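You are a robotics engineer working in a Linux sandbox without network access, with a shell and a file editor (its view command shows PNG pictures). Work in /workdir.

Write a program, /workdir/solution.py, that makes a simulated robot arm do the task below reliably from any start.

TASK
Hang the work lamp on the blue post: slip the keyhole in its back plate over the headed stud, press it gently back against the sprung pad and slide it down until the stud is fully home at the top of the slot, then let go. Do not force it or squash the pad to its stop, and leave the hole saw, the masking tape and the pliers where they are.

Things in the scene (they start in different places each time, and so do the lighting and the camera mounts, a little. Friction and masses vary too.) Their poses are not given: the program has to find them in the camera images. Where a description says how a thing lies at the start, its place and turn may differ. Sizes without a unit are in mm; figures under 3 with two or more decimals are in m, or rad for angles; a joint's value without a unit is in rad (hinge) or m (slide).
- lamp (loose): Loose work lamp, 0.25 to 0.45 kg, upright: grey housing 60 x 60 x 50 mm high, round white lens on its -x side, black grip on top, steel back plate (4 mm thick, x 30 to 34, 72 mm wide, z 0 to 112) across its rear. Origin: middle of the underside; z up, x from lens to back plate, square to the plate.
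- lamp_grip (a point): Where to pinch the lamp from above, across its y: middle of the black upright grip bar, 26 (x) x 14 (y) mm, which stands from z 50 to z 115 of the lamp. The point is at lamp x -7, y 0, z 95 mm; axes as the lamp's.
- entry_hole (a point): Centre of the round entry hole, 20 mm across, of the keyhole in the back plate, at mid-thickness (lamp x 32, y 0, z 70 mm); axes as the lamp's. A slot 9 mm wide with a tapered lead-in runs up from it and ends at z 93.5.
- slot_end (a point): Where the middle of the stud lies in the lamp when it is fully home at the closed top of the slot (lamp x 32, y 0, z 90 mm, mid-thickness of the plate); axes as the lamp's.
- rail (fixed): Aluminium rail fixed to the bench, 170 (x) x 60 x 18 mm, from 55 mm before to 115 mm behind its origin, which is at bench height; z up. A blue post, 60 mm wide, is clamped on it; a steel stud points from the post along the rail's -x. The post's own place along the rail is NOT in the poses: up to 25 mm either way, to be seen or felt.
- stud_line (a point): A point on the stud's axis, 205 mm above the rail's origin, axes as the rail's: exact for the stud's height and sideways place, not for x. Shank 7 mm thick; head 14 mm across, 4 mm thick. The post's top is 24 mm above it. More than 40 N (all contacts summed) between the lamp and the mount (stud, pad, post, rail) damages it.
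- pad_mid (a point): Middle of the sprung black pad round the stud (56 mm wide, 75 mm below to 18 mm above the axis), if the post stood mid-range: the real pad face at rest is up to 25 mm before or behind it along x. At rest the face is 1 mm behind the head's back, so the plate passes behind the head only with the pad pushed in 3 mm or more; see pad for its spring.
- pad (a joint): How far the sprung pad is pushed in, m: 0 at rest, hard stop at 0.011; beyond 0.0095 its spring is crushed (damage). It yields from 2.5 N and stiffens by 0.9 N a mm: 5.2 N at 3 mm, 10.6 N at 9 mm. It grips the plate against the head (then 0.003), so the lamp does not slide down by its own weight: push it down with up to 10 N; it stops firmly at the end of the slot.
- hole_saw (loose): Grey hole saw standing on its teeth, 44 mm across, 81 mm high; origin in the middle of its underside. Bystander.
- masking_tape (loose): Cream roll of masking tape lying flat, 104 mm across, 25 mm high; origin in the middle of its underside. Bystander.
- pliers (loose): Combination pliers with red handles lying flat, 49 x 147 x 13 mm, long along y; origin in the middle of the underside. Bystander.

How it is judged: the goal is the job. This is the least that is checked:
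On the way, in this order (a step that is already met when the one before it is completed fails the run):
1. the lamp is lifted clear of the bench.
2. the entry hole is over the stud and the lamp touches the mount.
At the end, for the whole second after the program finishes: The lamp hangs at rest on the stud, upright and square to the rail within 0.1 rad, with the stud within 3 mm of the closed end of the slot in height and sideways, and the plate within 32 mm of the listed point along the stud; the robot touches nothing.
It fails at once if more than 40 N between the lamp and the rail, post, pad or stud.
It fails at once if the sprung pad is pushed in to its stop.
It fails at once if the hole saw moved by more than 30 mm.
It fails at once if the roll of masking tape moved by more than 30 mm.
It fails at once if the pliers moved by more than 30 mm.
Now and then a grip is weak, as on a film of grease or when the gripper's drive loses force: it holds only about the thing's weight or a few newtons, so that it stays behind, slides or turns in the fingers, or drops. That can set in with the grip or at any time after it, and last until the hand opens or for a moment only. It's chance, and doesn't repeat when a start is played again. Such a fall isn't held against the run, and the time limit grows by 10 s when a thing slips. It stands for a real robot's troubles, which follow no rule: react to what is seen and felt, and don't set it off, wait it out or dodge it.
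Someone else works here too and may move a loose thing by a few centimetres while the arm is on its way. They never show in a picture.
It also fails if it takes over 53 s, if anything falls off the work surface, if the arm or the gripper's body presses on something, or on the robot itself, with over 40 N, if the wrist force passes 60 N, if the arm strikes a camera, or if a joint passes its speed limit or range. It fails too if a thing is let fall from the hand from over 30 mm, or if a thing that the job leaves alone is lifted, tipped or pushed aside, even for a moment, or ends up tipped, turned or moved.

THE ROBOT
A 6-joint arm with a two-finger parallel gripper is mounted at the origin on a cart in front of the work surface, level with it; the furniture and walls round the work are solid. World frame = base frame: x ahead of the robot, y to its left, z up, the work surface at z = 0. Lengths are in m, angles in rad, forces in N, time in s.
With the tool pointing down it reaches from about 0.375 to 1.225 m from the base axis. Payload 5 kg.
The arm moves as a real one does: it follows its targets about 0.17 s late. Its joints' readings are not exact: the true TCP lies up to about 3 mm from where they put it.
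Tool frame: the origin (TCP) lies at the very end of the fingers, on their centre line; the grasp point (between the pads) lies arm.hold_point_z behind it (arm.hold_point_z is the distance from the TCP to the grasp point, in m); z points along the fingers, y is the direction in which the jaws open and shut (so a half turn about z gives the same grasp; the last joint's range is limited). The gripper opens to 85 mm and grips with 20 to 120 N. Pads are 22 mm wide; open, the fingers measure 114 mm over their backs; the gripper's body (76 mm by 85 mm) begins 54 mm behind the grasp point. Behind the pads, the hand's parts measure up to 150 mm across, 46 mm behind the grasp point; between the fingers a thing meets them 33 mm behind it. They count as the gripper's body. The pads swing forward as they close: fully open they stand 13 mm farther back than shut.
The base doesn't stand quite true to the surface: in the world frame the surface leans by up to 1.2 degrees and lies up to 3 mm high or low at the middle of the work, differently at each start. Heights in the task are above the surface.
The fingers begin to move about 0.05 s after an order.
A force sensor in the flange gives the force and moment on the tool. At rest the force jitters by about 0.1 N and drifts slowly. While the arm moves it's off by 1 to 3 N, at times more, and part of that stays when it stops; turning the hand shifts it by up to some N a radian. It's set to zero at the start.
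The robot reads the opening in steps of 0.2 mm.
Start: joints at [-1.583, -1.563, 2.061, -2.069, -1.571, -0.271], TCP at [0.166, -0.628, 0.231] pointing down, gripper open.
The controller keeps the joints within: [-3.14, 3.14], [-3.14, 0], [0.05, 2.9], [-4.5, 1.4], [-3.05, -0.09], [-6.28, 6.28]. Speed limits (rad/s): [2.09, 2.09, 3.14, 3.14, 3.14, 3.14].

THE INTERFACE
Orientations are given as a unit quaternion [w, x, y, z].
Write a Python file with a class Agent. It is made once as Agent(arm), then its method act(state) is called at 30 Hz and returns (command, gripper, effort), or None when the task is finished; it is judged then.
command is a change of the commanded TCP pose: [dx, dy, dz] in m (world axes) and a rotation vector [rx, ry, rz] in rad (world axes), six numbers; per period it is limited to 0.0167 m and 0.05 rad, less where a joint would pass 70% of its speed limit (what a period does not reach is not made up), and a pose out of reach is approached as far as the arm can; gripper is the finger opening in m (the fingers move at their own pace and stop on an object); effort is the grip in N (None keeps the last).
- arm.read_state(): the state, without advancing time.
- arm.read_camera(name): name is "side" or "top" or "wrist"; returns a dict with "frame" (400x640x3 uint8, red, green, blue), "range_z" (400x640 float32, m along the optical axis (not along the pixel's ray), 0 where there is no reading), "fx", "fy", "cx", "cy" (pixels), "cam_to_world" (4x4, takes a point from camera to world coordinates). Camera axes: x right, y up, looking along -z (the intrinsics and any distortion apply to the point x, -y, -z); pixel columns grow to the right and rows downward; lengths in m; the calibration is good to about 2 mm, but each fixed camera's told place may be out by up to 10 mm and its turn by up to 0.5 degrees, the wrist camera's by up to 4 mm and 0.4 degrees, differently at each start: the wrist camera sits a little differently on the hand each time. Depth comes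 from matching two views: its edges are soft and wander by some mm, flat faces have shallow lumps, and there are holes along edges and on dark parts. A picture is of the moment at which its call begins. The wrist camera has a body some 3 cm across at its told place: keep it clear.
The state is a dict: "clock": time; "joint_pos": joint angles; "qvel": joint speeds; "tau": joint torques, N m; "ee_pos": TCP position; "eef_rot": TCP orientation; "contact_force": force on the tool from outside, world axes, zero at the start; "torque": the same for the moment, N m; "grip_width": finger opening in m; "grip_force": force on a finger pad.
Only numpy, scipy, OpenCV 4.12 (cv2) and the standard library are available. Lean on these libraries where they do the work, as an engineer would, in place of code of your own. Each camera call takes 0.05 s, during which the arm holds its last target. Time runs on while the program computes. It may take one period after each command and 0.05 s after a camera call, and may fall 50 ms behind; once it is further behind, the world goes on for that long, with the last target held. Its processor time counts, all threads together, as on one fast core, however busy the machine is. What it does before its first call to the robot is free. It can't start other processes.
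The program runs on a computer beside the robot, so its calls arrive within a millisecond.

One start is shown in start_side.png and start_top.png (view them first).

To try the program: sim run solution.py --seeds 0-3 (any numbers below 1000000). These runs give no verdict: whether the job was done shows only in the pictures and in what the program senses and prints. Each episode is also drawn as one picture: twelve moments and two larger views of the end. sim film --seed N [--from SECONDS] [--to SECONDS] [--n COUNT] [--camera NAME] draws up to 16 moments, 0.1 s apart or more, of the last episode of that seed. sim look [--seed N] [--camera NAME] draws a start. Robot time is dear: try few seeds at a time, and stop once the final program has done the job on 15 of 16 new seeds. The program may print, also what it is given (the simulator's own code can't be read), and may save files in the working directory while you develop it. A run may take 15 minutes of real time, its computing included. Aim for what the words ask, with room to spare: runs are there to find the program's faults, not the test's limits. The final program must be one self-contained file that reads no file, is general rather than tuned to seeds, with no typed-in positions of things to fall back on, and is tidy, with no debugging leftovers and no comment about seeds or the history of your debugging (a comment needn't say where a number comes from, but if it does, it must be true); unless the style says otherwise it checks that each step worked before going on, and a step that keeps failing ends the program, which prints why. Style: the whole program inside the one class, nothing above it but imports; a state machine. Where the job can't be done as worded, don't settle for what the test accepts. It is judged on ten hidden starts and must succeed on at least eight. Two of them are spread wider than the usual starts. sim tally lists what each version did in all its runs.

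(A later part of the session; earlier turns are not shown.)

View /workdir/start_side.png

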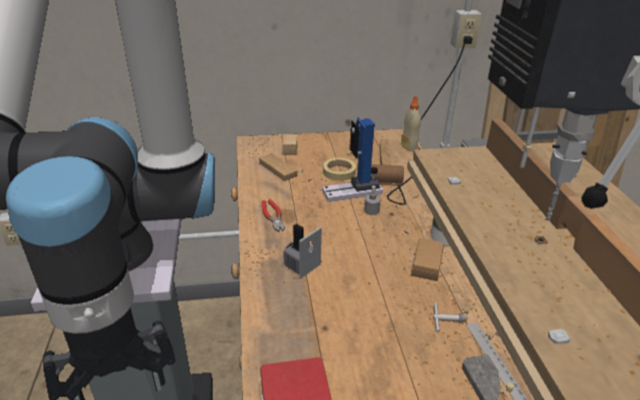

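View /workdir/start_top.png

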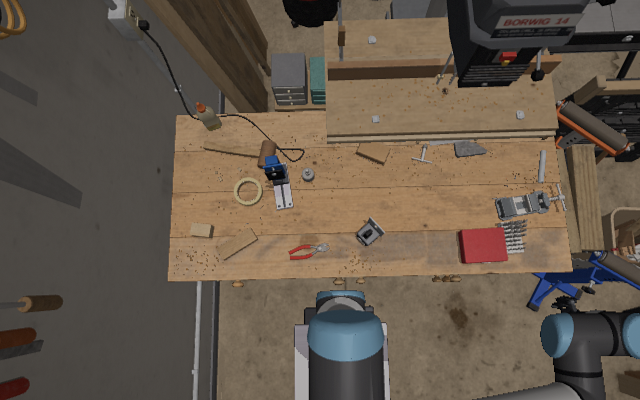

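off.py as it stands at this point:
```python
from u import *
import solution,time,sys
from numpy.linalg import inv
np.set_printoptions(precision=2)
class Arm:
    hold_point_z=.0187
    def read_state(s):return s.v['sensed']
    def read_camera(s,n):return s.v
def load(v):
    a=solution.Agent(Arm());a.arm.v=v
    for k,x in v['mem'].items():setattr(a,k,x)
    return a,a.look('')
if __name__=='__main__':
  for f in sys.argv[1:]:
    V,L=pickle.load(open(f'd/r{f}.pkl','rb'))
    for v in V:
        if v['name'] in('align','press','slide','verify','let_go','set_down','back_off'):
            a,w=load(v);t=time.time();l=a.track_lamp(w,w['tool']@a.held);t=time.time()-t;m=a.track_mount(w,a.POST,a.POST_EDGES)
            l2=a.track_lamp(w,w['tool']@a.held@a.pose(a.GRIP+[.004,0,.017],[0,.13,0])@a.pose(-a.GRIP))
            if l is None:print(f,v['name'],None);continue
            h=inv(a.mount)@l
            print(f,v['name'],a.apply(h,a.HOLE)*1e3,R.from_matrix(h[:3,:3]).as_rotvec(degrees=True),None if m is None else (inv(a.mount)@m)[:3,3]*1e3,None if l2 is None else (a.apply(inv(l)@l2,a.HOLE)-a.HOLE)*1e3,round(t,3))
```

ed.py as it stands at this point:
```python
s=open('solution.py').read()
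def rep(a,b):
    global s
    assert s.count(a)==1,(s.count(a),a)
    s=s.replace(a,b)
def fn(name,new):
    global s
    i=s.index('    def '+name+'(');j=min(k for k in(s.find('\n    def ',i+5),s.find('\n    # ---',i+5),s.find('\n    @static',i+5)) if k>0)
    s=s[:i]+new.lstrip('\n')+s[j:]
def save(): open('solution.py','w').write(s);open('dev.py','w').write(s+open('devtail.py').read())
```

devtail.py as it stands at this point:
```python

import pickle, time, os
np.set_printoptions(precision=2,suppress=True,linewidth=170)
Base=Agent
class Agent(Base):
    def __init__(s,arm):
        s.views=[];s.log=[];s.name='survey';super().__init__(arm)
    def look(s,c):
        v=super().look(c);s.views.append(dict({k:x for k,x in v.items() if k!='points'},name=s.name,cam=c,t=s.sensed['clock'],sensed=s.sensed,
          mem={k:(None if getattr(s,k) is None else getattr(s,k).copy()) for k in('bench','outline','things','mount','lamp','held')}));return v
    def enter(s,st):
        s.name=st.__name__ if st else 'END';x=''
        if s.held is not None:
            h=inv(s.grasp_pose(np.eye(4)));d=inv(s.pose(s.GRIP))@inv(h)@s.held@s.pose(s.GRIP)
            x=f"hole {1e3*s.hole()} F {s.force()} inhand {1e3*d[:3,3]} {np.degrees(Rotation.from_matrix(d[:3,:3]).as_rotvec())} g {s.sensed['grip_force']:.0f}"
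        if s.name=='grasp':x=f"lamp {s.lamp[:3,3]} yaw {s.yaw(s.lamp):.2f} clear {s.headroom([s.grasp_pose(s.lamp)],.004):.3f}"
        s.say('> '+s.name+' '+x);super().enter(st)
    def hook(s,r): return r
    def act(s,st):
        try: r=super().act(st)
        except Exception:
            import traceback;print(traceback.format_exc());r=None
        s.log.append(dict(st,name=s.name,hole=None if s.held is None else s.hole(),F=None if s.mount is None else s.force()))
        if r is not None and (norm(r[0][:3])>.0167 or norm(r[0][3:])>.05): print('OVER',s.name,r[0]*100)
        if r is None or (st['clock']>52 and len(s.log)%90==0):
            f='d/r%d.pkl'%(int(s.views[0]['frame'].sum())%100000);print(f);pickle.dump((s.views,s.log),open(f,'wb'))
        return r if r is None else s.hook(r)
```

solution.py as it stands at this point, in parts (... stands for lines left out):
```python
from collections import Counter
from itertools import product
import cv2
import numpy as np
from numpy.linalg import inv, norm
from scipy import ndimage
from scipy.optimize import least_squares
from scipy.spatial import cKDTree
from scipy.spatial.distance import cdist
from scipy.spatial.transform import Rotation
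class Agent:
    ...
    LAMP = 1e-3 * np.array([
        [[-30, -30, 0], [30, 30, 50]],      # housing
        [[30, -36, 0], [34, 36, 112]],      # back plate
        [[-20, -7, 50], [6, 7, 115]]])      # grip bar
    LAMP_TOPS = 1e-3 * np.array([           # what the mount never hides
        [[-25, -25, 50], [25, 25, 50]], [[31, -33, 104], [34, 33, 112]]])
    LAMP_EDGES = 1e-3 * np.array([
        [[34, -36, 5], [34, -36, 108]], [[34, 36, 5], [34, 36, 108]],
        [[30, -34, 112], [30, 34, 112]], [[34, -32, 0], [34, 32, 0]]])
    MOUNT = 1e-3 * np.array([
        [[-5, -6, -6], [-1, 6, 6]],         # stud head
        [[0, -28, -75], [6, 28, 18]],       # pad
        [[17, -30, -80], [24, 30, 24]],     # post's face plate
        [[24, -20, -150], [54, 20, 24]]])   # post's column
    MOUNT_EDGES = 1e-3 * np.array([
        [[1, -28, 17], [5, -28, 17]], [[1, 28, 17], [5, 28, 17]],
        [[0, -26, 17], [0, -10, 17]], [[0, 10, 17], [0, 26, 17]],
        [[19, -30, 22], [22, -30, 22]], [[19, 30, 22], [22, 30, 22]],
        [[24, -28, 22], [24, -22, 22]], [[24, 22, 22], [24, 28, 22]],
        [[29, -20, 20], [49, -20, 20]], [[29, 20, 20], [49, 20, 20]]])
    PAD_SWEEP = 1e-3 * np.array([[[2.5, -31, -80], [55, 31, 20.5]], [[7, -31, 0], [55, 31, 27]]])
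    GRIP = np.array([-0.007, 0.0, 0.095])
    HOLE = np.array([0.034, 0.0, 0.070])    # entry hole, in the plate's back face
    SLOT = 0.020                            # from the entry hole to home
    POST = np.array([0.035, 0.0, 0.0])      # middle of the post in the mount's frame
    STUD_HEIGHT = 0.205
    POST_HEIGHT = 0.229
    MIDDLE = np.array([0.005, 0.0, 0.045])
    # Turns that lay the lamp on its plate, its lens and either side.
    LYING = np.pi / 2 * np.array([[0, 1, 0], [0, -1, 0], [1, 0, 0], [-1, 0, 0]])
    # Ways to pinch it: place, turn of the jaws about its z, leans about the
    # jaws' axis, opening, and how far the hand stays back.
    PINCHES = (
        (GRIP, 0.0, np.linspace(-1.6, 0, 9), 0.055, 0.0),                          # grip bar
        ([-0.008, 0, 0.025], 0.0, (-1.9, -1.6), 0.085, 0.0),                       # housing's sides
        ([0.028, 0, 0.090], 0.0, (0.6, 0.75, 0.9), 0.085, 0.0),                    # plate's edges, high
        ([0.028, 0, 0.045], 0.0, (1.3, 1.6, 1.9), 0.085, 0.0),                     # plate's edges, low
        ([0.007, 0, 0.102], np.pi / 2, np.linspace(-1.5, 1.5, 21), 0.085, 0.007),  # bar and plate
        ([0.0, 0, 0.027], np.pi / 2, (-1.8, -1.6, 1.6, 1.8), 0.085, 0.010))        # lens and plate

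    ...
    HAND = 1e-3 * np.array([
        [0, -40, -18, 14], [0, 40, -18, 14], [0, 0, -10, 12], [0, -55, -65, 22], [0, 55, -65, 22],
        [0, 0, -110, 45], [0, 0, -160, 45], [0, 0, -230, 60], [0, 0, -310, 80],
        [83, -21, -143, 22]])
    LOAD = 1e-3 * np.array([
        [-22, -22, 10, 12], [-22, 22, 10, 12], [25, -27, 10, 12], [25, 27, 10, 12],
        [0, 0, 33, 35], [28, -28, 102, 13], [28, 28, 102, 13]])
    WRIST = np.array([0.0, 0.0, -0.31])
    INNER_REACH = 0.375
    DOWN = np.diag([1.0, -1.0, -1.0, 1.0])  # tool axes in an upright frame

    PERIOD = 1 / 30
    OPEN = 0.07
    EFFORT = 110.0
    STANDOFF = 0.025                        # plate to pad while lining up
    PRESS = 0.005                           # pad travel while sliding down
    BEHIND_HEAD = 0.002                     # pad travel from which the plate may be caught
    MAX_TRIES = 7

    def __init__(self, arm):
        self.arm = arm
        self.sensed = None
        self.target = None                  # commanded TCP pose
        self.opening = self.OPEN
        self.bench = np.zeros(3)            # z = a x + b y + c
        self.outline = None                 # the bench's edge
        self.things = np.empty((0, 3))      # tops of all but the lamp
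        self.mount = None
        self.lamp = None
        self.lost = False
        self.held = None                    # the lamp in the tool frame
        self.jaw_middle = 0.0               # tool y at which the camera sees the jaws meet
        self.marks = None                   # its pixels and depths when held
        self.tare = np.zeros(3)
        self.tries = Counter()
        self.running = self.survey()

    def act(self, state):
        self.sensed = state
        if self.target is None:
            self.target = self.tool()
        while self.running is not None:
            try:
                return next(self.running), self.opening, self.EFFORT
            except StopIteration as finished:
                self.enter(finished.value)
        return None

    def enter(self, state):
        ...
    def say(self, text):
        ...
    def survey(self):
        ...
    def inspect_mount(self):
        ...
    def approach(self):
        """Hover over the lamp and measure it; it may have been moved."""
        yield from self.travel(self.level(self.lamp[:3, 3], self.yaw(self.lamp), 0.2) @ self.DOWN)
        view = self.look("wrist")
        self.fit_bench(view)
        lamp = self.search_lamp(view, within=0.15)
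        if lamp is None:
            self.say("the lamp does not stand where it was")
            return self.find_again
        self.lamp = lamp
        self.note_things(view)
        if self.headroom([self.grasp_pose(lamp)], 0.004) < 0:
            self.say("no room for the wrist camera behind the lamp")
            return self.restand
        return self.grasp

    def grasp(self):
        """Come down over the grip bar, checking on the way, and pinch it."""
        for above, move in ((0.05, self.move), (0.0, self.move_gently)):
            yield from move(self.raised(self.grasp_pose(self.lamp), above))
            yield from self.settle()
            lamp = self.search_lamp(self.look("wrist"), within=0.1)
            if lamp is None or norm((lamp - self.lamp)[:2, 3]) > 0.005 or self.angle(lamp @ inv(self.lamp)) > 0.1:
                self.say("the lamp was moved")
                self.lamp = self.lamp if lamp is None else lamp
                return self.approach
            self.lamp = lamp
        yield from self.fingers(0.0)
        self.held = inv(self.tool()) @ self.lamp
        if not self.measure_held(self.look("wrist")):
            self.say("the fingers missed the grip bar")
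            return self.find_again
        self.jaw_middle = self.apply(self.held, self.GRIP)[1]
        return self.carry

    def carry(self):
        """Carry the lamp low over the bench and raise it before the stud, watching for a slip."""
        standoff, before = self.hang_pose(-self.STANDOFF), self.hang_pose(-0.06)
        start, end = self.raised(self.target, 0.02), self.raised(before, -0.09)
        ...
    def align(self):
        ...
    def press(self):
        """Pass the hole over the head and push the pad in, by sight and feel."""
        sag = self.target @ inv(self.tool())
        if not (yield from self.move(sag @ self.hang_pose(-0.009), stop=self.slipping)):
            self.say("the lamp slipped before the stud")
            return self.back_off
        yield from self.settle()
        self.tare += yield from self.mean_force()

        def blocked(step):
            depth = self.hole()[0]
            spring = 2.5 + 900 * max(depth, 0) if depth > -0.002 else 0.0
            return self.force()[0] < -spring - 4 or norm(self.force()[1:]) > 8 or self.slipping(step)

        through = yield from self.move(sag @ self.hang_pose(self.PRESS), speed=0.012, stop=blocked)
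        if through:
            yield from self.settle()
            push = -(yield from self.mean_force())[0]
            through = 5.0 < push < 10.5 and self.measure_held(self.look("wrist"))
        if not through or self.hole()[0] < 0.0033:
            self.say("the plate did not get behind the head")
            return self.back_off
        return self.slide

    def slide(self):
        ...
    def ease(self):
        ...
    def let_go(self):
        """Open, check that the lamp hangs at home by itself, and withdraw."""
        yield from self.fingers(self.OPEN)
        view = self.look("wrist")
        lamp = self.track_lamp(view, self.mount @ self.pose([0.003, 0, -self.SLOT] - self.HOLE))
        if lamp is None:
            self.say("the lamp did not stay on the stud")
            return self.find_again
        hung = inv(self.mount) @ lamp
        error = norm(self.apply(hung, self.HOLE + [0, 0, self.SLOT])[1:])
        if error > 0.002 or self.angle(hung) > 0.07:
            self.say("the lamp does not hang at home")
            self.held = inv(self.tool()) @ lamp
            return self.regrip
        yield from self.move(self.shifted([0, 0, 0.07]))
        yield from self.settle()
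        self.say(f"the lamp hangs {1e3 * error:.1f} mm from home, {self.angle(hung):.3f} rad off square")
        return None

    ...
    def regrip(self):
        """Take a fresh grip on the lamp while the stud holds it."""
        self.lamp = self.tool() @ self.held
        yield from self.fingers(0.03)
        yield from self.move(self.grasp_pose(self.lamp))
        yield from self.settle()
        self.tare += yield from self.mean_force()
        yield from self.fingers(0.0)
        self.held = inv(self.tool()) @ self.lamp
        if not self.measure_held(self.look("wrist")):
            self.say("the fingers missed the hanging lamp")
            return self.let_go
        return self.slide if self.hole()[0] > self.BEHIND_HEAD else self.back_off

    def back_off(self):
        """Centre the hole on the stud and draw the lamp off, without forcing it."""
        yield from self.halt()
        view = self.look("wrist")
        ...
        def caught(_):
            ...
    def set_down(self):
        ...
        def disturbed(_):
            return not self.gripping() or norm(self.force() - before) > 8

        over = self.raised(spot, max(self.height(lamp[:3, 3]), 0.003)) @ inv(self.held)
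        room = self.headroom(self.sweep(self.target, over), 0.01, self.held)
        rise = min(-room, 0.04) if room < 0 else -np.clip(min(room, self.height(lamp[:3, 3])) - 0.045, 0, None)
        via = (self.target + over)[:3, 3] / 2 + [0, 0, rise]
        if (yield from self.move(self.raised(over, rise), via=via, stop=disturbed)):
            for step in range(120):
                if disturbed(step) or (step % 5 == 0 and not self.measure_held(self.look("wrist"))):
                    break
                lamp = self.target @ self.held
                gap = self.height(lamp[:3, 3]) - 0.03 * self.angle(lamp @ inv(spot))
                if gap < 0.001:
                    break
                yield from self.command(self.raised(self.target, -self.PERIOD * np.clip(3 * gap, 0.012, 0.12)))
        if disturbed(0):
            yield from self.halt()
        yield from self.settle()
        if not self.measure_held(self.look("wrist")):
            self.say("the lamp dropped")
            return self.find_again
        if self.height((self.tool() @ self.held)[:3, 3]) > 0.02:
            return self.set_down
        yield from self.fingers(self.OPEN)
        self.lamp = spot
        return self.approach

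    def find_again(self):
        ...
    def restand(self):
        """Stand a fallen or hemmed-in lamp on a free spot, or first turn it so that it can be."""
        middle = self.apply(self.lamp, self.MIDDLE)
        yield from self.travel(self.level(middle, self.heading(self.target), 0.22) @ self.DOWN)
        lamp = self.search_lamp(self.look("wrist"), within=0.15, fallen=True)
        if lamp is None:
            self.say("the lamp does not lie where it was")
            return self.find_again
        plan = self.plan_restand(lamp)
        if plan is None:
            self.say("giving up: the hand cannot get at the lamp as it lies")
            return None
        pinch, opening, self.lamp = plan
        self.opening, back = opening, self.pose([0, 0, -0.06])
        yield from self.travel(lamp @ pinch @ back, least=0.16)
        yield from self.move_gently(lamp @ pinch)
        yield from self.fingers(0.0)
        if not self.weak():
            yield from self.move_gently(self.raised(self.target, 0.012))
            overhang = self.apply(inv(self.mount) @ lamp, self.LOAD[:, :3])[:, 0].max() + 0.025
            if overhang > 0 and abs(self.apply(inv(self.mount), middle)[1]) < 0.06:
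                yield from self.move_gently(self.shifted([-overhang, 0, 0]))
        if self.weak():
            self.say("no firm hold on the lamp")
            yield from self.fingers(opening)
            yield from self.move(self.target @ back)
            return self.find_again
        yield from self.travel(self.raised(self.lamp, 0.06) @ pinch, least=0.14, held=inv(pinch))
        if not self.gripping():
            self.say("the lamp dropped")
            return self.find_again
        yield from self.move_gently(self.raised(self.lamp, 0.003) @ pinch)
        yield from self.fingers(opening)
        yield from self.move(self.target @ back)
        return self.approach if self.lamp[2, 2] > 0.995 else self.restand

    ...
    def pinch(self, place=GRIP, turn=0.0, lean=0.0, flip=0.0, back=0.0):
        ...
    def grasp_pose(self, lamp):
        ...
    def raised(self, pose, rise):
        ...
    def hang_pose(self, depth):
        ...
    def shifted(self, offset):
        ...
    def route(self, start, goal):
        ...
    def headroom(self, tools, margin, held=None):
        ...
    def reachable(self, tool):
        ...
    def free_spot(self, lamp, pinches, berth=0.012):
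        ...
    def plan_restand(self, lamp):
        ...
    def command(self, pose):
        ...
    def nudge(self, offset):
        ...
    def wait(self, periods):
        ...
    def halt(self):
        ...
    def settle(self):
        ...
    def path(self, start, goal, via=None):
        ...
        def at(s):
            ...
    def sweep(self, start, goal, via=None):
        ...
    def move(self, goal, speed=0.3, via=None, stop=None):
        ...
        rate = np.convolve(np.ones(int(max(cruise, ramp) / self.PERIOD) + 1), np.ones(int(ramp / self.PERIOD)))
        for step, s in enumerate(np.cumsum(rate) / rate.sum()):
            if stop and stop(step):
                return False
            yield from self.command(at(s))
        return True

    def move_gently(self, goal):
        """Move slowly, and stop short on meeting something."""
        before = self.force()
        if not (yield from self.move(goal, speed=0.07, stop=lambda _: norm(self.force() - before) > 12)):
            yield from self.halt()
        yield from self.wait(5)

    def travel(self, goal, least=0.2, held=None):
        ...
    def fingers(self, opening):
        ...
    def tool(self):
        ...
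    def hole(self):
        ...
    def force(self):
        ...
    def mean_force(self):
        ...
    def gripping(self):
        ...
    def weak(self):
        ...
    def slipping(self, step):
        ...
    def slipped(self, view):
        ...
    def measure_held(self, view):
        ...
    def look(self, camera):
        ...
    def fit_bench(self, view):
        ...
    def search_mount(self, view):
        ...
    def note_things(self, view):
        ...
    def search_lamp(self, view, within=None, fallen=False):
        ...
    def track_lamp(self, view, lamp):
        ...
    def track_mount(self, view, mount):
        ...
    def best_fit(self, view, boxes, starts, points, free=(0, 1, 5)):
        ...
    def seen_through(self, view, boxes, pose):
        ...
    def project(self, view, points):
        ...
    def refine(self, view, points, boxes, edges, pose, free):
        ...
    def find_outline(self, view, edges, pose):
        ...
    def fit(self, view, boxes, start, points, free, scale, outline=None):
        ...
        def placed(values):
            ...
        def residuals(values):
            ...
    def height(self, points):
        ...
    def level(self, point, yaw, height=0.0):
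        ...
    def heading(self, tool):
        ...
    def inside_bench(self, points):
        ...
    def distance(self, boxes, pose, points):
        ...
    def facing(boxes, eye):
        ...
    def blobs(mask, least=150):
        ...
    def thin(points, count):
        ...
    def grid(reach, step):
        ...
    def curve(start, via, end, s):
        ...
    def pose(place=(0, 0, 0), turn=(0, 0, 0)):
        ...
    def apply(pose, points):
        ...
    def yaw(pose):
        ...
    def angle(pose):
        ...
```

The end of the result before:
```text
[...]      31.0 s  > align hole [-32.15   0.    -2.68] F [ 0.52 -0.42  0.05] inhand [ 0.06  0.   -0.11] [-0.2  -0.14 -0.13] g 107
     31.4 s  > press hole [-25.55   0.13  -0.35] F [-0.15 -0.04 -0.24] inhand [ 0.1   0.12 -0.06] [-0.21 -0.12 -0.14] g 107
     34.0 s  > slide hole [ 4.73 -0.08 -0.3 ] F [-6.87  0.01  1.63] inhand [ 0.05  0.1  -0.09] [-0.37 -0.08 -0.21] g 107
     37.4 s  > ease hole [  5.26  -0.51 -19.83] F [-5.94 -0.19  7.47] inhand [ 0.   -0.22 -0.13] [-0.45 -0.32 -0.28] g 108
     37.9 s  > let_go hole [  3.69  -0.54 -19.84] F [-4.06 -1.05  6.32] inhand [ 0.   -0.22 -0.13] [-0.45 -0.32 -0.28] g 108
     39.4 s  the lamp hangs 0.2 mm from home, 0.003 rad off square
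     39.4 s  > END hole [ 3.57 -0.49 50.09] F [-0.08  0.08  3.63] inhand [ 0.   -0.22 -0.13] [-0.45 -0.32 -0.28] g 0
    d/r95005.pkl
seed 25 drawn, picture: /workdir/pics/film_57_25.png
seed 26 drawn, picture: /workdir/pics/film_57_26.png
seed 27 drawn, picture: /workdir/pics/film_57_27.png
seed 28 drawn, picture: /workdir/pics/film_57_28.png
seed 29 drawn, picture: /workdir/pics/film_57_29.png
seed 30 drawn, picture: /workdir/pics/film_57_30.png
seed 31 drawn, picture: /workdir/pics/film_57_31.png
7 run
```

```bash
cd /workdir; python3 - <<'E'
from off import *
V,L=pickle.load(open('d/r47100.pkl','rb'))
for s in L:
    if np.linalg.norm(s['F'] if s['F'] is not None else 0)>14:print(round(s['clock'],2),s['name'],s['F'],s['ee_pos'],s['grip_width'],s['grip_force'])
im=[]
for v in V:
    if v['name']=='restand' or 41<v['t']<49:
        im.append(v['frame'][...,::-1]);a,w=load(v);l=a.search_lamp(w,.15,v['name']=='restand');print(v['t'],v['name'],None if l is None else (l[:3,3]*1e3,l[2,:3],a.yaw(l)))
V,L=pickle.load(open('d/r97926.pkl','rb'));v=V[-1];im=im[:5]+[v['frame'][...,::-1]];a,w=load(v);print(a.search_lamp(w,.15,True))
cv2.imwrite('m.png',np.vstack([np.hstack(im[i:i+3]) for i in range(0,6,3)]))
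E
```

View /workdir/m.png

```text
24.74 restand [-14.42   1.92  50.76] [0.37 0.08 0.04] 0.070638 58.50432108982204
24.77 restand [-6.05  2.16 39.51] [0.37 0.08 0.04] 0.06880800000000001 113.92149398940091
24.81 restand [-4.65  2.61 34.61] [0.38 0.08 0.04] 0.068625 115.07059213101456
24.84 restand [-4.73  2.73 34.63] [0.38 0.08 0.04] 0.068625 115.0500669801113
24.88 restand [-4.78  2.78 35.14] [0.38 0.08 0.04] 0.068625 115.0594146057847
24.91 restand [-4.65  2.42 35.34] [0.38 0.08 0.04] 0.068625 115.05133192978974
24.94 restand [-5.07  2.69 35.25] [0.38 0.08 0.04] 0.068625 115.07146098774683
24.98 restand [-4.87  2.7  35.39] [0.38 0.08 0.04] 0.068625 115.07187784685811
25.01 restand [-3.96  2.59 32.  ] [0.38 0.08 0.04] 0.068625 115.58254418589058
25.04 restand [-1.24  2.13 23.37] [0.38 0.08 0.04] 0.068625 117.88960647478234
25.24 restand [-1.58  0.5  14.31] [0.38 0.08 0.04] 0.068442 122.3844770200958
25.27 restand [-2.84  0.56 15.96] [0.38 0.08 0.04] 0.068442 122.44392537759268
40.62 restand [-0.82  2.13 13.82] [ 0.38 -0.05  0.08] 0.068991 125.26633759145625
40.65 restand [-3.81  1.04 36.59] [ 0.38 -0.05  0.08] 0.068991 126.98058549896814
40.68 restand [-5.25  0.98 44.97] [ 0.38 -0.05  0.08] 0.068991 127.81246253172867
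40.72 restand [-6.    1.37 51.01] [ 0.38 -0.05  0.08] 0.068991 128.40490619419143
40.75 restand [ 3.04  1.21 18.83] [ 0.38 -0.05  0.08] 0.070455 54.537101874448126
51.05 set_down [-2.24  6.44 13.9 ] [ 0.38 -0.03  0.08] 0.01281 108.17050337791443
21.175 restand (array([418.24,  57.73,  40.31]), array([ 0.97,  0.18, -0.15]), np.float64(-2.826461393511713))
31.7083 restand (array([386.51, -83.19,  34.12]), array([ 1.  ,  0.02, -0.02]), np.float64(2.481529284272873))
43.7833 approach (array([381.78, -35.92,  -2.63]), array([0.01, 0.02, 1.  ]), np.float64(-1.496001456517418))
44.8333 grasp (array([381.68, -36.19,  -1.76]), array([0.02, 0.02, 1.  ]), np.float64(-1.4889933395185568))
46.1833 grasp None
47.5667 approach (array([381.16, -36.59,  -1.77]), array([0.02, 0.02, 1.  ]), np.float64(-1.4898492547289295))
48.6167 grasp (array([381.44, -36.12,  -1.77]), array([0.02, 0.02, 1.  ]), np.float64(-1.4927480518295833))
[[ 0.9  -0.03 -0.43  0.52]
 [ 0.03  1.   -0.01  0.06]
 [ 0.43 -0.    0.9   0.03]
 [ 0.    0.    0.    1.  ]]
```

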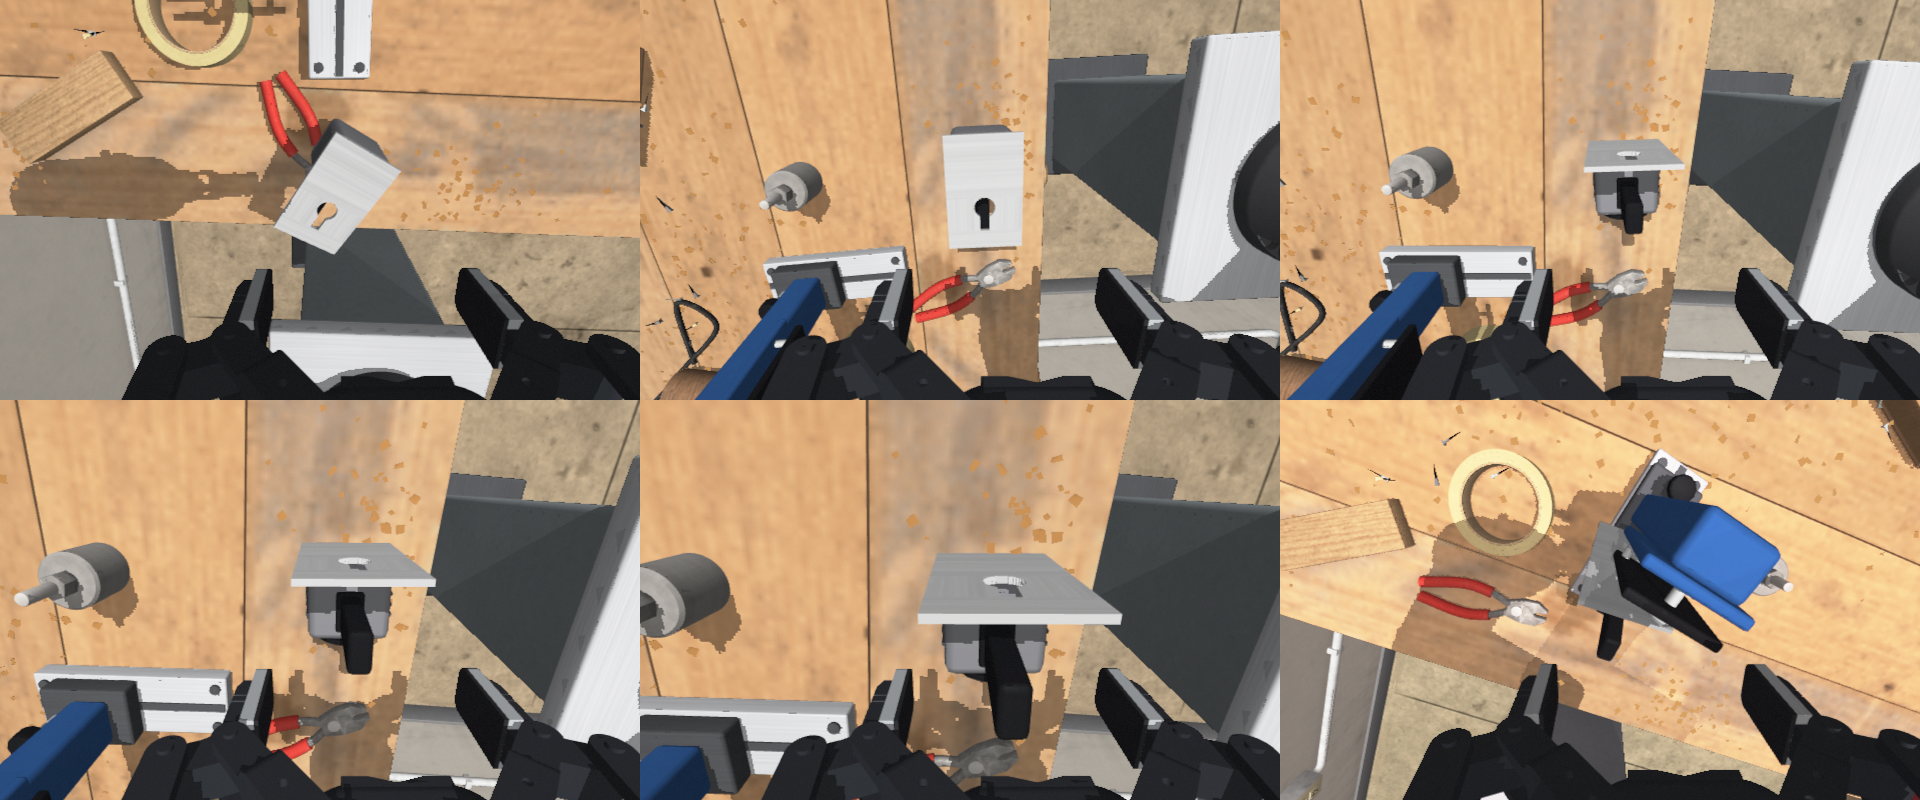

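```bash
cd /workdir; python3 - <<'E'
from off import *
V,L=pickle.load(open('d/r47100.pkl','rb'))
v=[v for v in V if 46<v['t']<46.5][0];a,w=load(v);o=a.best_fit
def bf(*x):r=o(*x);print(r);return r
a.best_fit=bf;a.search_lamp(w,.1);print(a.track_lamp(w,a.lamp))
from ed import *
import ed
rep("np.linspace(-1.6, 0, 9), 0.055, 0.0),   ","np.linspace(-1.6, 0.4, 11), 0.055, 0.0),")
rep("        return self.grasp\n","        return self.descend\n")
fn('grasp','''
    def descend(self):
        """Come down over the grip bar, checking on the way that it is still there."""
        yield from self.move(self.raised(self.grasp_pose(self.lamp), 0.05))
        yield from self.settle()
        lamp = self.search_lamp(self.look("wrist"), within=0.1)
        if lamp is None:
            self.say("lost sight of the lamp")
            return self.approach
        moved = norm((lamp - self.lamp)[:2, 3]) > 0.005 or self.angle(lamp @ inv(self.lamp)) > 0.1
        self.lamp = lamp
        if moved:
            self.say("the lamp was moved")
            return self.approach
        yield from self.move_gently(self.grasp_pose(lamp))
        yield from self.settle()
        return self.grasp

    def grasp(self):
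        """Centre the open fingers on the grip bar, pinch it and check the hold."""
        lamp = self.track_lamp(self.look("wrist"), self.lamp)
        if lamp is None or norm((lamp - self.lamp)[:3, 3]) > 0.012 or lamp[2, 2] < 0.995:
            self.say("the lamp does not stand between the fingers")
            return self.approach
        self.lamp = self.level(lamp[:3, 3], self.yaw(lamp), self.height(lamp[:3, 3]))
        error = inv(self.target) @ self.grasp_pose(self.lamp)
        if norm(error[:3, 3]) > 0.003 or self.angle(error) > 0.03:
            yield from self.move_gently(self.grasp_pose(self.lamp))
            yield from self.settle()
        yield from self.fingers(0.0)
        self.held = inv(self.tool()) @ self.lamp
        if not self.measure_held(self.look("wrist")):
            self.say("the fingers missed the grip bar")
            return self.find_again
        self.jaw_middle = self.apply(self.held, self.GRIP)[1]
        return self.carry
''')
rep('''        yield from self.fingers(self.OPEN)
        self.lamp = spot
        return self.approach
''','''        yield from self.fingers(self.OPEN)
        lamp = self.tool() @ self.held
        self.lamp = self.level(lamp[:3, 3], self.yaw(lamp))
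        return self.grasp
''')
rep('''            return self.force()[0] < -spring - 4 or norm(self.force()[1:]) > 8 or self.slipping(step)
''','''            # Once on the pad, going on is safer for a slipping lamp than going back.
            return (self.force()[0] < -spring - 4 or norm(self.force()[1:]) > 9
                    or (depth < 0 and self.slipping(step)))
''')
rep("through = 5.0 < push < 10.5 and","through = 4.5 < push < 10.5 and")
rep("self.hole()[0] < 0.0033","self.hole()[0] < 0.003")
rep('''        if lamp is None:
            self.say("the lamp did not stay on the stud")
            return self.find_again
        hung = inv(self.mount) @ lamp
''','''        hung = None if lamp is None else inv(self.mount) @ lamp
        if hung is None or self.angle(hung) > 0.25 or (abs(self.apply(hung, self.HOLE)) > [0.008, 0.006, 0.025]).any():
            self.say("the lamp did not stay on the stud")
            return self.find_again
''')
rep('''        yield from self.fingers(0.0)
        if not self.weak():
            yield from self.move_gently(self.raised(self.target, 0.012))
            overhang = self.apply(inv(self.mount) @ lamp, self.LOAD[:, :3])[:, 0].max() + 0.025
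            if overhang > 0 and abs(self.apply(inv(self.mount), middle)[1]) < 0.06:
                yield from self.move_gently(self.shifted([-overhang, 0, 0]))
        if self.weak():
            self.say("no firm hold on the lamp")
            yield from self.fingers(opening)
            yield from self.move(self.target @ back)
            return self.find_again
''','''        self.effort = self.SOFT_EFFORT      # a hard pinch would wedge a tilted lamp against the bench
        yield from self.fingers(0.0)
        yield from self.move(self.raised(self.target, 0.012), speed=0.04)
        self.effort = self.EFFORT
        yield from self.settle()
        if self.weak():
            self.say("no firm hold on the lamp")
            yield from self.move_gently(lamp @ pinch, speed=0.025)
            yield from self.fingers(opening)
            yield from self.move(self.target @ back)
            return self.restand
        under_pad = self.apply(inv(self.mount) @ lamp, self.LOAD[:, :3])[:, 0].max() + 0.025
        if 0 < under_pad < 0.06 and abs(self.apply(inv(self.mount), middle)[1]) < 0.06:
            yield from self.move_gently(self.shifted([-under_pad, 0, 0]))
        self.lamp = spot
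''')
rep("        pinch, opening, self.lamp = plan\n","        pinch, opening, spot = plan\n        self.lamp = lamp\n")
rep("self.raised(self.lamp, 0.06) @ pinch","self.raised(spot, 0.045) @ pinch")
rep("self.move_gently(self.raised(self.lamp, 0.003) @ pinch)","self.move_gently(self.raised(spot, 0.004) @ pinch, speed=0.03)")
rep("def move_gently(self, goal):","def move_gently(self, goal, speed=0.06):")
rep("goal, speed=0.07, stop=lambda _: norm(self.force() - before) > 12","goal, speed, stop=lambda _: norm(self.force() - before) > 8")
rep("self.opening, self.EFFORT\n","self.opening, self.effort\n")
rep("        self.opening = self.OPEN\n","        self.opening = self.OPEN\n        self.effort = self.EFFORT\n")
rep("    EFFORT = 110.0\n","    EFFORT = 110.0\n    SOFT_EFFORT = 45.0\n")
t=open('devtail.py').read().replace("pickle.dump((s.views,s.log)","pickle.dump((s.views[:2]+s.views[2:][-22:],s.log)").replace("s.name=='grasp'","s.name=='descend'");open('devtail.py','w').write(t)
save()
E
cat dev.py inj2.py | sed "s/^MODES=.*/MODES=[('align',lambda h:1,.4,0),('press',lambda h:h[0]>1,99,3),('slide',lambda h:h[2]<-1,99,0),('press',lambda h:h[0]>-8,.4,0),('press',lambda h:h[0]>3.8,99,3)]/" > dev2.py; rm d/r[5-9]*; sim run dev2.py --seeds 25-30 | grep -v -e '> insp' -e '> desc' -e '> ease' -e '> END'| cut -c1-165 | tee o2.txt
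```

```text
(array([[ 0.98, -0.2 , -0.02,  0.38],
       [ 0.2 ,  0.98,  0.02, -0.06],
       [ 0.02, -0.02,  1.  , -0.  ],
       [ 0.  ,  0.  ,  0.  ,  1.  ]]), np.float64(0.21200000000000002))
[[ 0.08  1.   -0.02  0.38]
 [-1.    0.08  0.02 -0.04]
 [ 0.02  0.02  1.   -0.  ]
 [ 0.    0.    0.    1.  ]]
seed 25: ran (31.87 s, 0.15 s of it while the program computed)
  peaks (forces smoothed over 0.04 s; joint_speed as a share of its limit): {'wrist_N': 6.94, 'joint_speed': 0.43}
  printed:
      3.5 s  > approach 
      7.6 s  > grasp 
      8.2 s  > carry hole [  23.75 -215.77 -134.21] F [0.54 0.91 3.98] inhand [-0.03 -0.   -0.59] [-0.   -0.01 -0.29] g 107
     11.1 s  > align hole [-32.04   0.02  -2.78] F [ 0.53 -0.08 -2.38] inhand [-0.03 -0.   -0.59] [-0.   -0.01 -0.29] g 107
     11.1 s  INJECT 0 align [-32.04   0.02  -2.78]
     11.5 s  the lamp slipped before the stud
     11.5 s  > set_down hole [-25.27  -0.01  -0.06] F [ 0.46 -0.13  0.12] inhand [-0.03 -0.   -0.59] [-0.   -0.01 -0.29] g 0
     11.5 s  > let_go hole [-25.16  -0.01  -0.01] F [ 0.56 -0.24  0.36] inhand [-0.03 -0.   -0.59] [-0.   -0.01 -0.29] g 0
     12.1 s  the lamp did not stay on the stud
     12.1 s  > find_again hole [-25.01  -0.     0.01] F [ 0.39 -0.    0.58] inhand [-0.03 -0.   -0.59] [-0.   -0.01 -0.29] g 0
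     13.7 s  no camera shows the lamp
     13.7 s  > find_again hole [-65.76  -0.48  88.94] F [0.95 0.11 0.09] inhand [-0.03 -0.   -0.59] [-0.   -0.01 -0.29] g 0
     16.1 s  no camera shows the lamp
     16.1 s  > find_again hole [-108.79   -1.7    89.09] F [1.21 1.4  0.25] inhand [-0.03 -0.   -0.59] [-0.   -0.01 -0.29] g 0
     18.5 s  no camera shows the lamp
     18.5 s  > find_again hole [-107.6   -44.62   89.19] F [0.05 1.33 0.23] inhand [-0.03 -0.   -0.59] [-0.   -0.01 -0.29] g 0
     23.3 s  no camera shows the lamp
     23.3 s  > find_again hole [-64.62 -43.41  89.12] F [-0.19  0.06  0.09] inhand [-0.03 -0.   -0.59] [-0.   -0.01 -0.29] g 0
     25.7 s  no camera shows the lamp
     25.7 s  > find_again hole [-65.84  -0.5   89.01] F [ 1.03 -0.41  0.27] inhand [-0.03 -0.   -0.59] [-0.   -0.01 -0.29] g 0
     28.1 s  no camera shows the lamp
     28.1 s  > find_again hole [-108.8    -1.68   89.09] F [0.88 1.11 0.34] inhand [-0.03 -0.   -0.59] [-0.   -0.01 -0.29] g 0
     30.5 s  no camera shows the lamp
     30.5 s  > find_again hole [-107.59  -44.65   89.2 ] F [-0.01  1.25  0.12] inhand [-0.03 -0.   -0.59] [-0.   -0.01 -0.29] g 0
     30.5 s  giving up: the step 'find_again' keeps failing
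    d/r71678.pkl
seed 26: ran (43.58 s, 0.22 s of it while the program computed)
  peaks (forces smoothed over 0.04 s; joint_speed as a share of its limit): {'wrist_N': 9.34, 'joint_speed': 0.48}
  printed:
      3.6 s  > approach 
      8.2 s  > grasp 
      8.9 s  > carry hole [  26.66 -371.72 -134.1 ] F [-1.36  0.24  2.49] inhand [ 0.58  0.   -0.51] [-0.03  0.03 -0.01] g 108
     12.6 s  > align hole [-32.12   0.02  -2.97] F [-0.58  0.38 -3.75] inhand [ 0.58  0.   -0.51] [-0.03  0.03 -0.01] g 107
     12.9 s  > press hole [-25.63   0.53  -0.53] F [-0.86  0.22 -4.54] inhand [ 0.55 -0.18 -0.55] [ 0.06 -0.    0.04] g 107
     14.0 s  INJECT 3 press [-7.89  0.    0.09]
     14.1 s  the plate did not get behind the head
     14.1 s  > back_off hole [-7.45 -0.02  0.09] F [-0.23 -0.12  1.02] inhand [ 0.55 -0.18 -0.55] [ 0.06 -0.    0.04] g 6
     14.4 s  > set_down hole [-15.48   0.33  -5.43] F [-0.19 -0.25  4.88] inhand [ 0.45 -0.12 -6.04] [0.07 0.08 0.46] g 0
     14.4 s  > let_go hole [-15.48   0.33  -5.43] F [-0.19 -0.25  4.88] inhand [ 0.45 -0.12 -6.04] [0.07 0.08 0.46] g 0
     15.1 s  the lamp did not stay on the stud
     15.1 s  > find_again hole [-25.35   0.37  -5.49] F [ 0.52 -0.47  4.22] inhand [ 0.45 -0.12 -6.04] [0.07 0.08 0.46] g 0
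     16.6 s  > restand hole [-65.51  -0.03  83.21] F [0.55 0.37 4.15] inhand [ 0.45 -0.12 -6.04] [0.07 0.08 0.46] g 0
     26.6 s  > approach hole [ -71.49 -141.36 -111.19] F [-0.71  0.54  5.46] inhand [ 0.45 -0.12 -6.04] [0.07 0.08 0.46] g 0
     30.7 s  > grasp hole [ -79.92 -141.59 -140.17] F [0.35 0.1  4.86] inhand [ 0.45 -0.12 -6.04] [0.07 0.08 0.46] g 0
     31.2 s  > carry hole [ -80.01 -142.1  -134.62] F [0.11 0.57 7.12] inhand [ 0.17  0.   -0.5 ] [-0.07  0.01 -0.24] g 107
     33.8 s  > align hole [-32.13   0.04  -2.97] F [-0.24 -0.12  0.42] inhand [ 0.17  0.   -0.5 ] [-0.07  0.01 -0.24] g 107
     34.2 s  > press hole [-25.49  -0.05  -0.58] F [ 0.1  -0.09  0.03] inhand [ 0.17 -0.19 -0.52] [ 0.2  -0.02 -0.29] g 107
     36.9 s  > slide hole [ 4.62  0.09 -0.28] F [-6.72 -0.41  1.8 ] inhand [ 0.14 -0.1  -0.47] [ 0.18  0.03 -0.36] g 107
     40.7 s  > let_go hole [  3.64   0.11 -19.91] F [-3.7  -0.52  7.69] inhand [ 0.04 -0.05 -0.48] [ 0.14 -0.06 -0.37] g 108
     42.3 s  the lamp hangs 0.3 mm from home, 0.003 rad off square
    d/r58900.pkl
seed 27: ran (46.31 s, 0.31 s of it while the program computed)
  peaks (forces smoothed over 0.04 s; joint_speed as a share of its limit): {'wrist_N': 9.47, 'joint_speed': 0.37}; upsets: ['lamp was moved 32 mm at 4.7 s']
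  printed:
      3.4 s  > approach 
      8.2 s  > grasp 
      8.9 s  > carry hole [ 136.14 -294.59 -136.9 ] F [-2.27 -2.12  4.27] inhand [ 0.05  0.   -1.21] [-0.23  0.03  0.38] g 108
     12.8 s  > align hole [-32.11  -0.05  -2.78] F [-1.74  5.   -2.88] inhand [ 0.05  0.   -1.21] [-0.23  0.03  0.38] g 107
     13.1 s  > press hole [-25.23  -0.51  -0.37] F [-2.1   4.63 -3.02] inhand [ 0.04  0.13 -1.2 ] [-0.28  0.02  0.26] g 107
     15.2 s  INJECT 1 press [ 1.25 -0.02 -0.08]
     15.8 s  the plate did not get behind the head
     15.8 s  > back_off hole [ 0.88 -0.23 -2.  ] F [-0.4  -0.36  2.94] inhand [-3.95  0.01 -2.98] [-0.41  0.07  0.09] g 0
     15.8 s  > let_go hole [ 1.41 -0.27 -1.51] F [-4.38 -0.22  0.11] inhand [-3.95  0.01 -2.98] [-0.41  0.07  0.09] g 2
     16.4 s  the lamp did not stay on the stud
     16.4 s  > find_again hole [ 0.89 -0.25 -1.96] F [ 0.05 -0.38  3.11] inhand [-3.95  0.01 -2.98] [-0.41  0.07  0.09] g 0
     17.9 s  > restand hole [-37.57   0.77  86.73] F [ 0.22 -0.11  2.97] inhand [-3.95  0.01 -2.98] [-0.41  0.07  0.09] g 0
     29.8 s  > approach hole [ -40.9  -125.53  -98.28] F [ 1.49 -1.38  3.19] inhand [-3.95  0.01 -2.98] [-0.41  0.07  0.09] g 0
     33.7 s  > grasp hole [ -41.35 -128.19 -137.4 ] F [ 1.29 -1.4   3.19] inhand [-3.95  0.01 -2.98] [-0.41  0.07  0.09] g 0
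     34.2 s  > carry hole [ -37.5  -129.46 -135.39] F [ 2.08 -1.78  4.85] inhand [-0.12  0.   -1.  ] [-0.14  0.06  0.06] g 107
     36.6 s  > align hole [-32.12  -0.04  -2.78] F [ 0.47 -0.25 -0.05] inhand [-0.12  0.   -1.  ] [-0.14  0.06  0.06] g 107
     36.9 s  > press hole [-25.46  -0.    -0.34] F [-0.18 -0.16  0.13] inhand [-0.12  0.02 -1.06] [-0.18 -0.03  0.03] g 107
     39.5 s  > slide hole [ 4.58 -0.16 -0.34] F [-6.8   0.04  1.53] inhand [-0.17 -0.   -0.96] [-0.33  0.25 -0.12] g 107
     43.4 s  > let_go hole [  3.63  -0.32 -20.11] F [-3.9  -0.23  6.38] inhand [-0.23 -0.21 -1.  ] [-0.36  0.11 -0.03] g 108
     44.9 s  the lamp hangs 0.1 mm from home, 0.002 rad off square
    d/r97926.pkl
seed 28: ran (48.74 s, 0.51 s of it while the program computed)
  peaks (forces smoothed over 0.04 s; joint_speed as a share of its limit): {'wrist_N': 9.97, 'joint_speed': 0.38}
  printed:
      3.9 s  > approach 
      8.9 s  > grasp 
      9.5 s  > carry hole [  44.64 -254.37 -135.58] F [-1.46 -0.84  1.36] inhand [-0.12  0.    0.01] [-0.23 -0.15 -0.12] g 107
     13.3 s  > align hole [-32.12   0.02  -2.83] F [-0.    1.43 -2.3 ] inhand [-0.12  0.    0.01] [-0.23 -0.15 -0.12] g 107
     13.6 s  > press hole [-24.95  -0.16  -0.54] F [-0.39  1.72 -2.88] inhand [-0.16  0.   -0.02] [-0.21 -0.18 -0.02] g 107
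     15.7 s  INJECT 1 press [ 1.18 -0.02 -0.11]
     16.2 s  > slide hole [ 4.4   0.01 -0.2 ] F [-5.88 -0.15  1.12] inhand [-0.3   0.11  0.25] [-0.15 -0.01 -0.17] g 3
     16.8 s  lost hold of the lamp while sliding it down
     16.8 s  > let_go hole [ 5.22  0.09 -1.37] F [-0.02 -0.19  3.41] inhand [-0.3   0.11  0.25] [-0.15 -0.01 -0.17] g 0
     17.4 s  the lamp did not stay on the stud
     17.4 s  > find_again hole [ 5.25  0.08 -1.05] F [ 0.15 -0.17  3.18] inhand [-0.3   0.11  0.25] [-0.15 -0.01 -0.17] g 0
     18.9 s  > restand hole [-32.75   0.39  89.06] F [ 0.49 -0.31  2.74] inhand [-0.3   0.11  0.25] [-0.15 -0.01 -0.17] g 0
     31.2 s  > approach hole [   7.22 -138.88 -125.71] F [ 3.91 -1.63  1.2 ] inhand [-0.3   0.11  0.25] [-0.15 -0.01 -0.17] g 0
     36.0 s  > grasp hole [ -20.94 -133.4  -134.65] F [ 0.46 -0.59  3.68] inhand [-0.3   0.11  0.25] [-0.15 -0.01 -0.17] g 0
     36.7 s  > carry hole [ -20.77 -133.3  -134.92] F [ 0.82 -0.57  5.37] inhand [-0.37 -0.   -0.1 ] [-0.17 -0.09 -0.04] g 107
     39.1 s  > align hole [-32.12   0.03  -2.82] F [ 0.27 -0.32  0.73] inhand [-0.37 -0.   -0.1 ] [-0.17 -0.09 -0.04] g 107
     39.4 s  > press hole [-25.51  -0.16  -0.46] F [-0.27 -0.31  0.24] inhand [-0.38 -0.04 -0.1 ] [-0.1  -0.1  -0.08] g 107
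     42.0 s  > slide hole [ 4.72  0.01 -0.27] F [-7.01 -0.28  1.36] inhand [-0.36 -0.03 -0.11] [-0.13 -0.18 -0.04] g 107
     45.9 s  > let_go hole [  3.78   0.22 -19.98] F [-4.66  0.24  5.83] inhand [-0.33 -0.08 -0.07] [ 0.03 -0.33  0.01] g 108
     47.4 s  the lamp hangs 0.4 mm from home, 0.006 rad off square
    d/r33606.pkl
seed 29: stopped at 53.00 s: out of time (53.0 s, 0.84 s of it while the program computed)
  peaks (forces smoothed over 0.04 s; joint_speed as a share of its limit): {'wrist_N': 13.87, 'joint_speed': 0.39}
  printed:
      3.7 s  > approach 
      8.0 s  > grasp 
      8.6 s  > carry hole [  36.02 -251.53 -134.3 ] F [-12.53  -1.58   1.53] inhand [ 0.09  0.   -0.04] [0.04 0.04 0.44] g 108
     11.8 s  > align hole [-32.07   0.08  -2.84] F [-9.03  1.97 -2.9 ] inhand [ 0.09  0.   -0.04] [0.04 0.04 0.44] g 107
     12.1 s  > press hole [-25.26   0.16  -0.63] F [-9.17  1.71 -3.47] inhand [ 0.1   0.11 -0.1 ] [ 0.07 -0.02  0.41] g 107
     13.2 s  INJECT 3 press [-7.91  0.    0.12]
     13.3 s  the plate did not get behind the head
     13.3 s  > back_off hole [-7.49 -0.    0.1 ] F [-0.28  0.35  1.06] inhand [ 0.1   0.11 -0.1 ] [ 0.07 -0.02  0.41] g 4
     13.6 s  > set_down hole [-15.38   0.    -5.39] F [0.19 0.04 2.32] inhand [ 0.07 -0.06 -5.73] [ 0.18 -0.13  0.62] g 0
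     13.6 s  > let_go hole [-15.38   0.    -5.39] F [0.19 0.04 2.32] inhand [ 0.07 -0.06 -5.73] [ 0.18 -0.13  0.62] g 0
     14.2 s  the lamp did not stay on the stud
     14.2 s  > find_again hole [-25.34   0.02  -5.44] F [0.38 0.03 2.94] inhand [ 0.07 -0.06 -5.73] [ 0.18 -0.13  0.62] g 0
     15.6 s  > restand hole [-64.52  -1.24  83.16] F [ 0.18 -0.12  2.66] inhand [ 0.07 -0.06 -5.73] [ 0.18 -0.13  0.62] g 0
     27.9 s  > restand hole [-132.1   -10.38 -144.37] F [ 9.32 -0.48  3.8 ] inhand [ 0.07 -0.06 -5.73] [ 0.18 -0.13  0.62] g 0
     40.5 s  > approach hole [-129.62   10.3  -113.25] F [7.9  0.78 7.45] inhand [ 0.07 -0.06 -5.73] [ 0.18 -0.13  0.62] g 0
     45.8 s  > grasp hole [-127.68   59.82 -139.99] F [-2.49 -2.28  3.56] inhand [ 0.07 -0.06 -5.73] [ 0.18 -0.13  0.62] g 0
     46.5 s  > carry hole [-127.46   59.66 -134.58] F [-2.45 -1.11  6.04] inhand [-0.07 -0.   -0.39] [-0.08 -0.08  0.34] g 107
     48.8 s  > align hole [-32.07   0.07  -2.83] F [-0.62  0.44  0.59] inhand [-0.07 -0.   -0.39] [-0.08 -0.08  0.34] g 107
     49.1 s  > press hole [-25.55   0.04  -0.35] F [ 0.09 -0.12  0.22] inhand [-0.06  0.08 -0.36] [-0.07 -0.08  0.28] g 107
     51.7 s  > slide hole [ 4.69  0.05 -0.28] F [-6.46  0.06  1.74] inhand [-0.07  0.06 -0.34] [-0.09 -0.03  0.38] g 107
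seed 30: ran (52.23 s, 0.28 s of it while the program computed)
  peaks (forces smoothed over 0.04 s; joint_speed as a share of its limit): {'wrist_N': 9.61, 'joint_speed': 0.49}
  printed:
      3.5 s  > approach 
      8.9 s  > grasp 
      9.6 s  > carry hole [-133.93 -203.7  -133.66] F [ 4.01 -3.04  2.93] inhand [ 0.24  0.   -0.86] [0.06 0.04 0.05] g 107
     13.9 s  > align hole [-32.15  -0.01  -2.87] F [-1.11 -2.86 -3.51] inhand [ 0.24  0.   -0.86] [0.06 0.04 0.05] g 107
     14.2 s  > press hole [-25.04   0.15  -0.51] F [-1.33 -3.14 -3.58] inhand [ 0.19  0.01 -0.93] [ 0.09  0.05 -0.05] g 107
     16.3 s  INJECT 1 press [ 1.21  0.04 -0.11]
     16.9 s  the plate did not get behind the head
     16.9 s  > back_off hole [ 0.89  0.47 -2.63] F [-0.85  0.27  2.77] inhand [-3.83  0.26 -3.41] [0.18 0.04 0.14] g 1
     17.2 s  > set_down hole [-16.9    0.32 -20.63] F [ 0.59 -0.41  3.55] inhand [-21.84  -0.11 -29.83] [  0.26 -11.     0.55] g 0
     17.2 s  > let_go hole [-16.9    0.32 -20.63] F [ 0.59 -0.41  3.55] inhand [-21.84  -0.11 -29.83] [  0.26 -11.     0.55] g 0
     17.8 s  the lamp did not stay on the stud
     17.8 s  > find_again hole [-25.49   0.36 -20.71] F [0.76 0.03 3.74] inhand [-21.84  -0.11 -29.83] [  0.26 -11.     0.55] g 0
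     19.3 s  > restand hole [-63.51  -0.27  67.99] F [ 0.62 -0.47  3.2 ] inhand [-21.84  -0.11 -29.83] [  0.26 -11.     0.55] g 0
     31.0 s  > approach hole [ -75.29 -105.32  -95.26] F [ 0.89 -0.18  3.89] inhand [-21.84  -0.11 -29.83] [  0.26 -11.     0.55] g 0
     35.7 s  the lamp was moved
     35.7 s  > approach hole [ -72.38 -107.64 -105.25] F [ 0.38 -0.6   4.17] inhand [-21.84  -0.11 -29.83] [  0.26 -11.     0.55] g 0
     39.3 s  > grasp hole [ -77.31 -104.93 -155.02] F [ 0.55 -0.54  4.01] inhand [-21.84  -0.11 -29.83] [  0.26 -11.     0.55] g 0
     40.0 s  > carry hole [ -59.83 -102.42 -134.26] F [ 0.44 -0.32  5.88] inhand [-0.36  0.   -0.77] [ 0.11 -0.02 -0.01] g 107
     42.4 s  > align hole [-32.17   0.    -2.84] F [ 0.    0.83 -0.31] inhand [-0.36  0.   -0.77] [ 0.11 -0.02 -0.01] g 107
     42.7 s  > press hole [-25.52   0.17  -0.45] F [ 0.05 -0.06 -0.08] inhand [-0.32 -0.01 -0.84] [ 0.32 -0.07  0.  ] g 107
     45.4 s  > slide hole [ 4.65  0.11 -0.35] F [-6.54 -0.32  1.09] inhand [-0.38  0.07 -0.8 ] [0.12 0.08 0.06] g 107
     49.3 s  > let_go hole [  3.67   0.08 -20.09] F [-4.48 -0.85  6.91] inhand [-0.51  0.03 -0.74] [0.01 0.01 0.18] g 108
     50.9 s  the lamp hangs 0.3 mm from home, 0.005 rad off square
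    d/r47100.pkl
seed 25 drawn, picture: /workdir/pics/film_63_25.png
seed 26 drawn, picture: /workdir/pics/film_63_26.png
seed 27 drawn, picture: /workdir/pics/film_63_27.png
seed 28 drawn, picture: /workdir/pics/film_63_28.png
seed 29 drawn, picture: /workdir/pics/film_63_29.png
seed 30 drawn, picture: /workdir/pics/film_63_30.png
6 run
```

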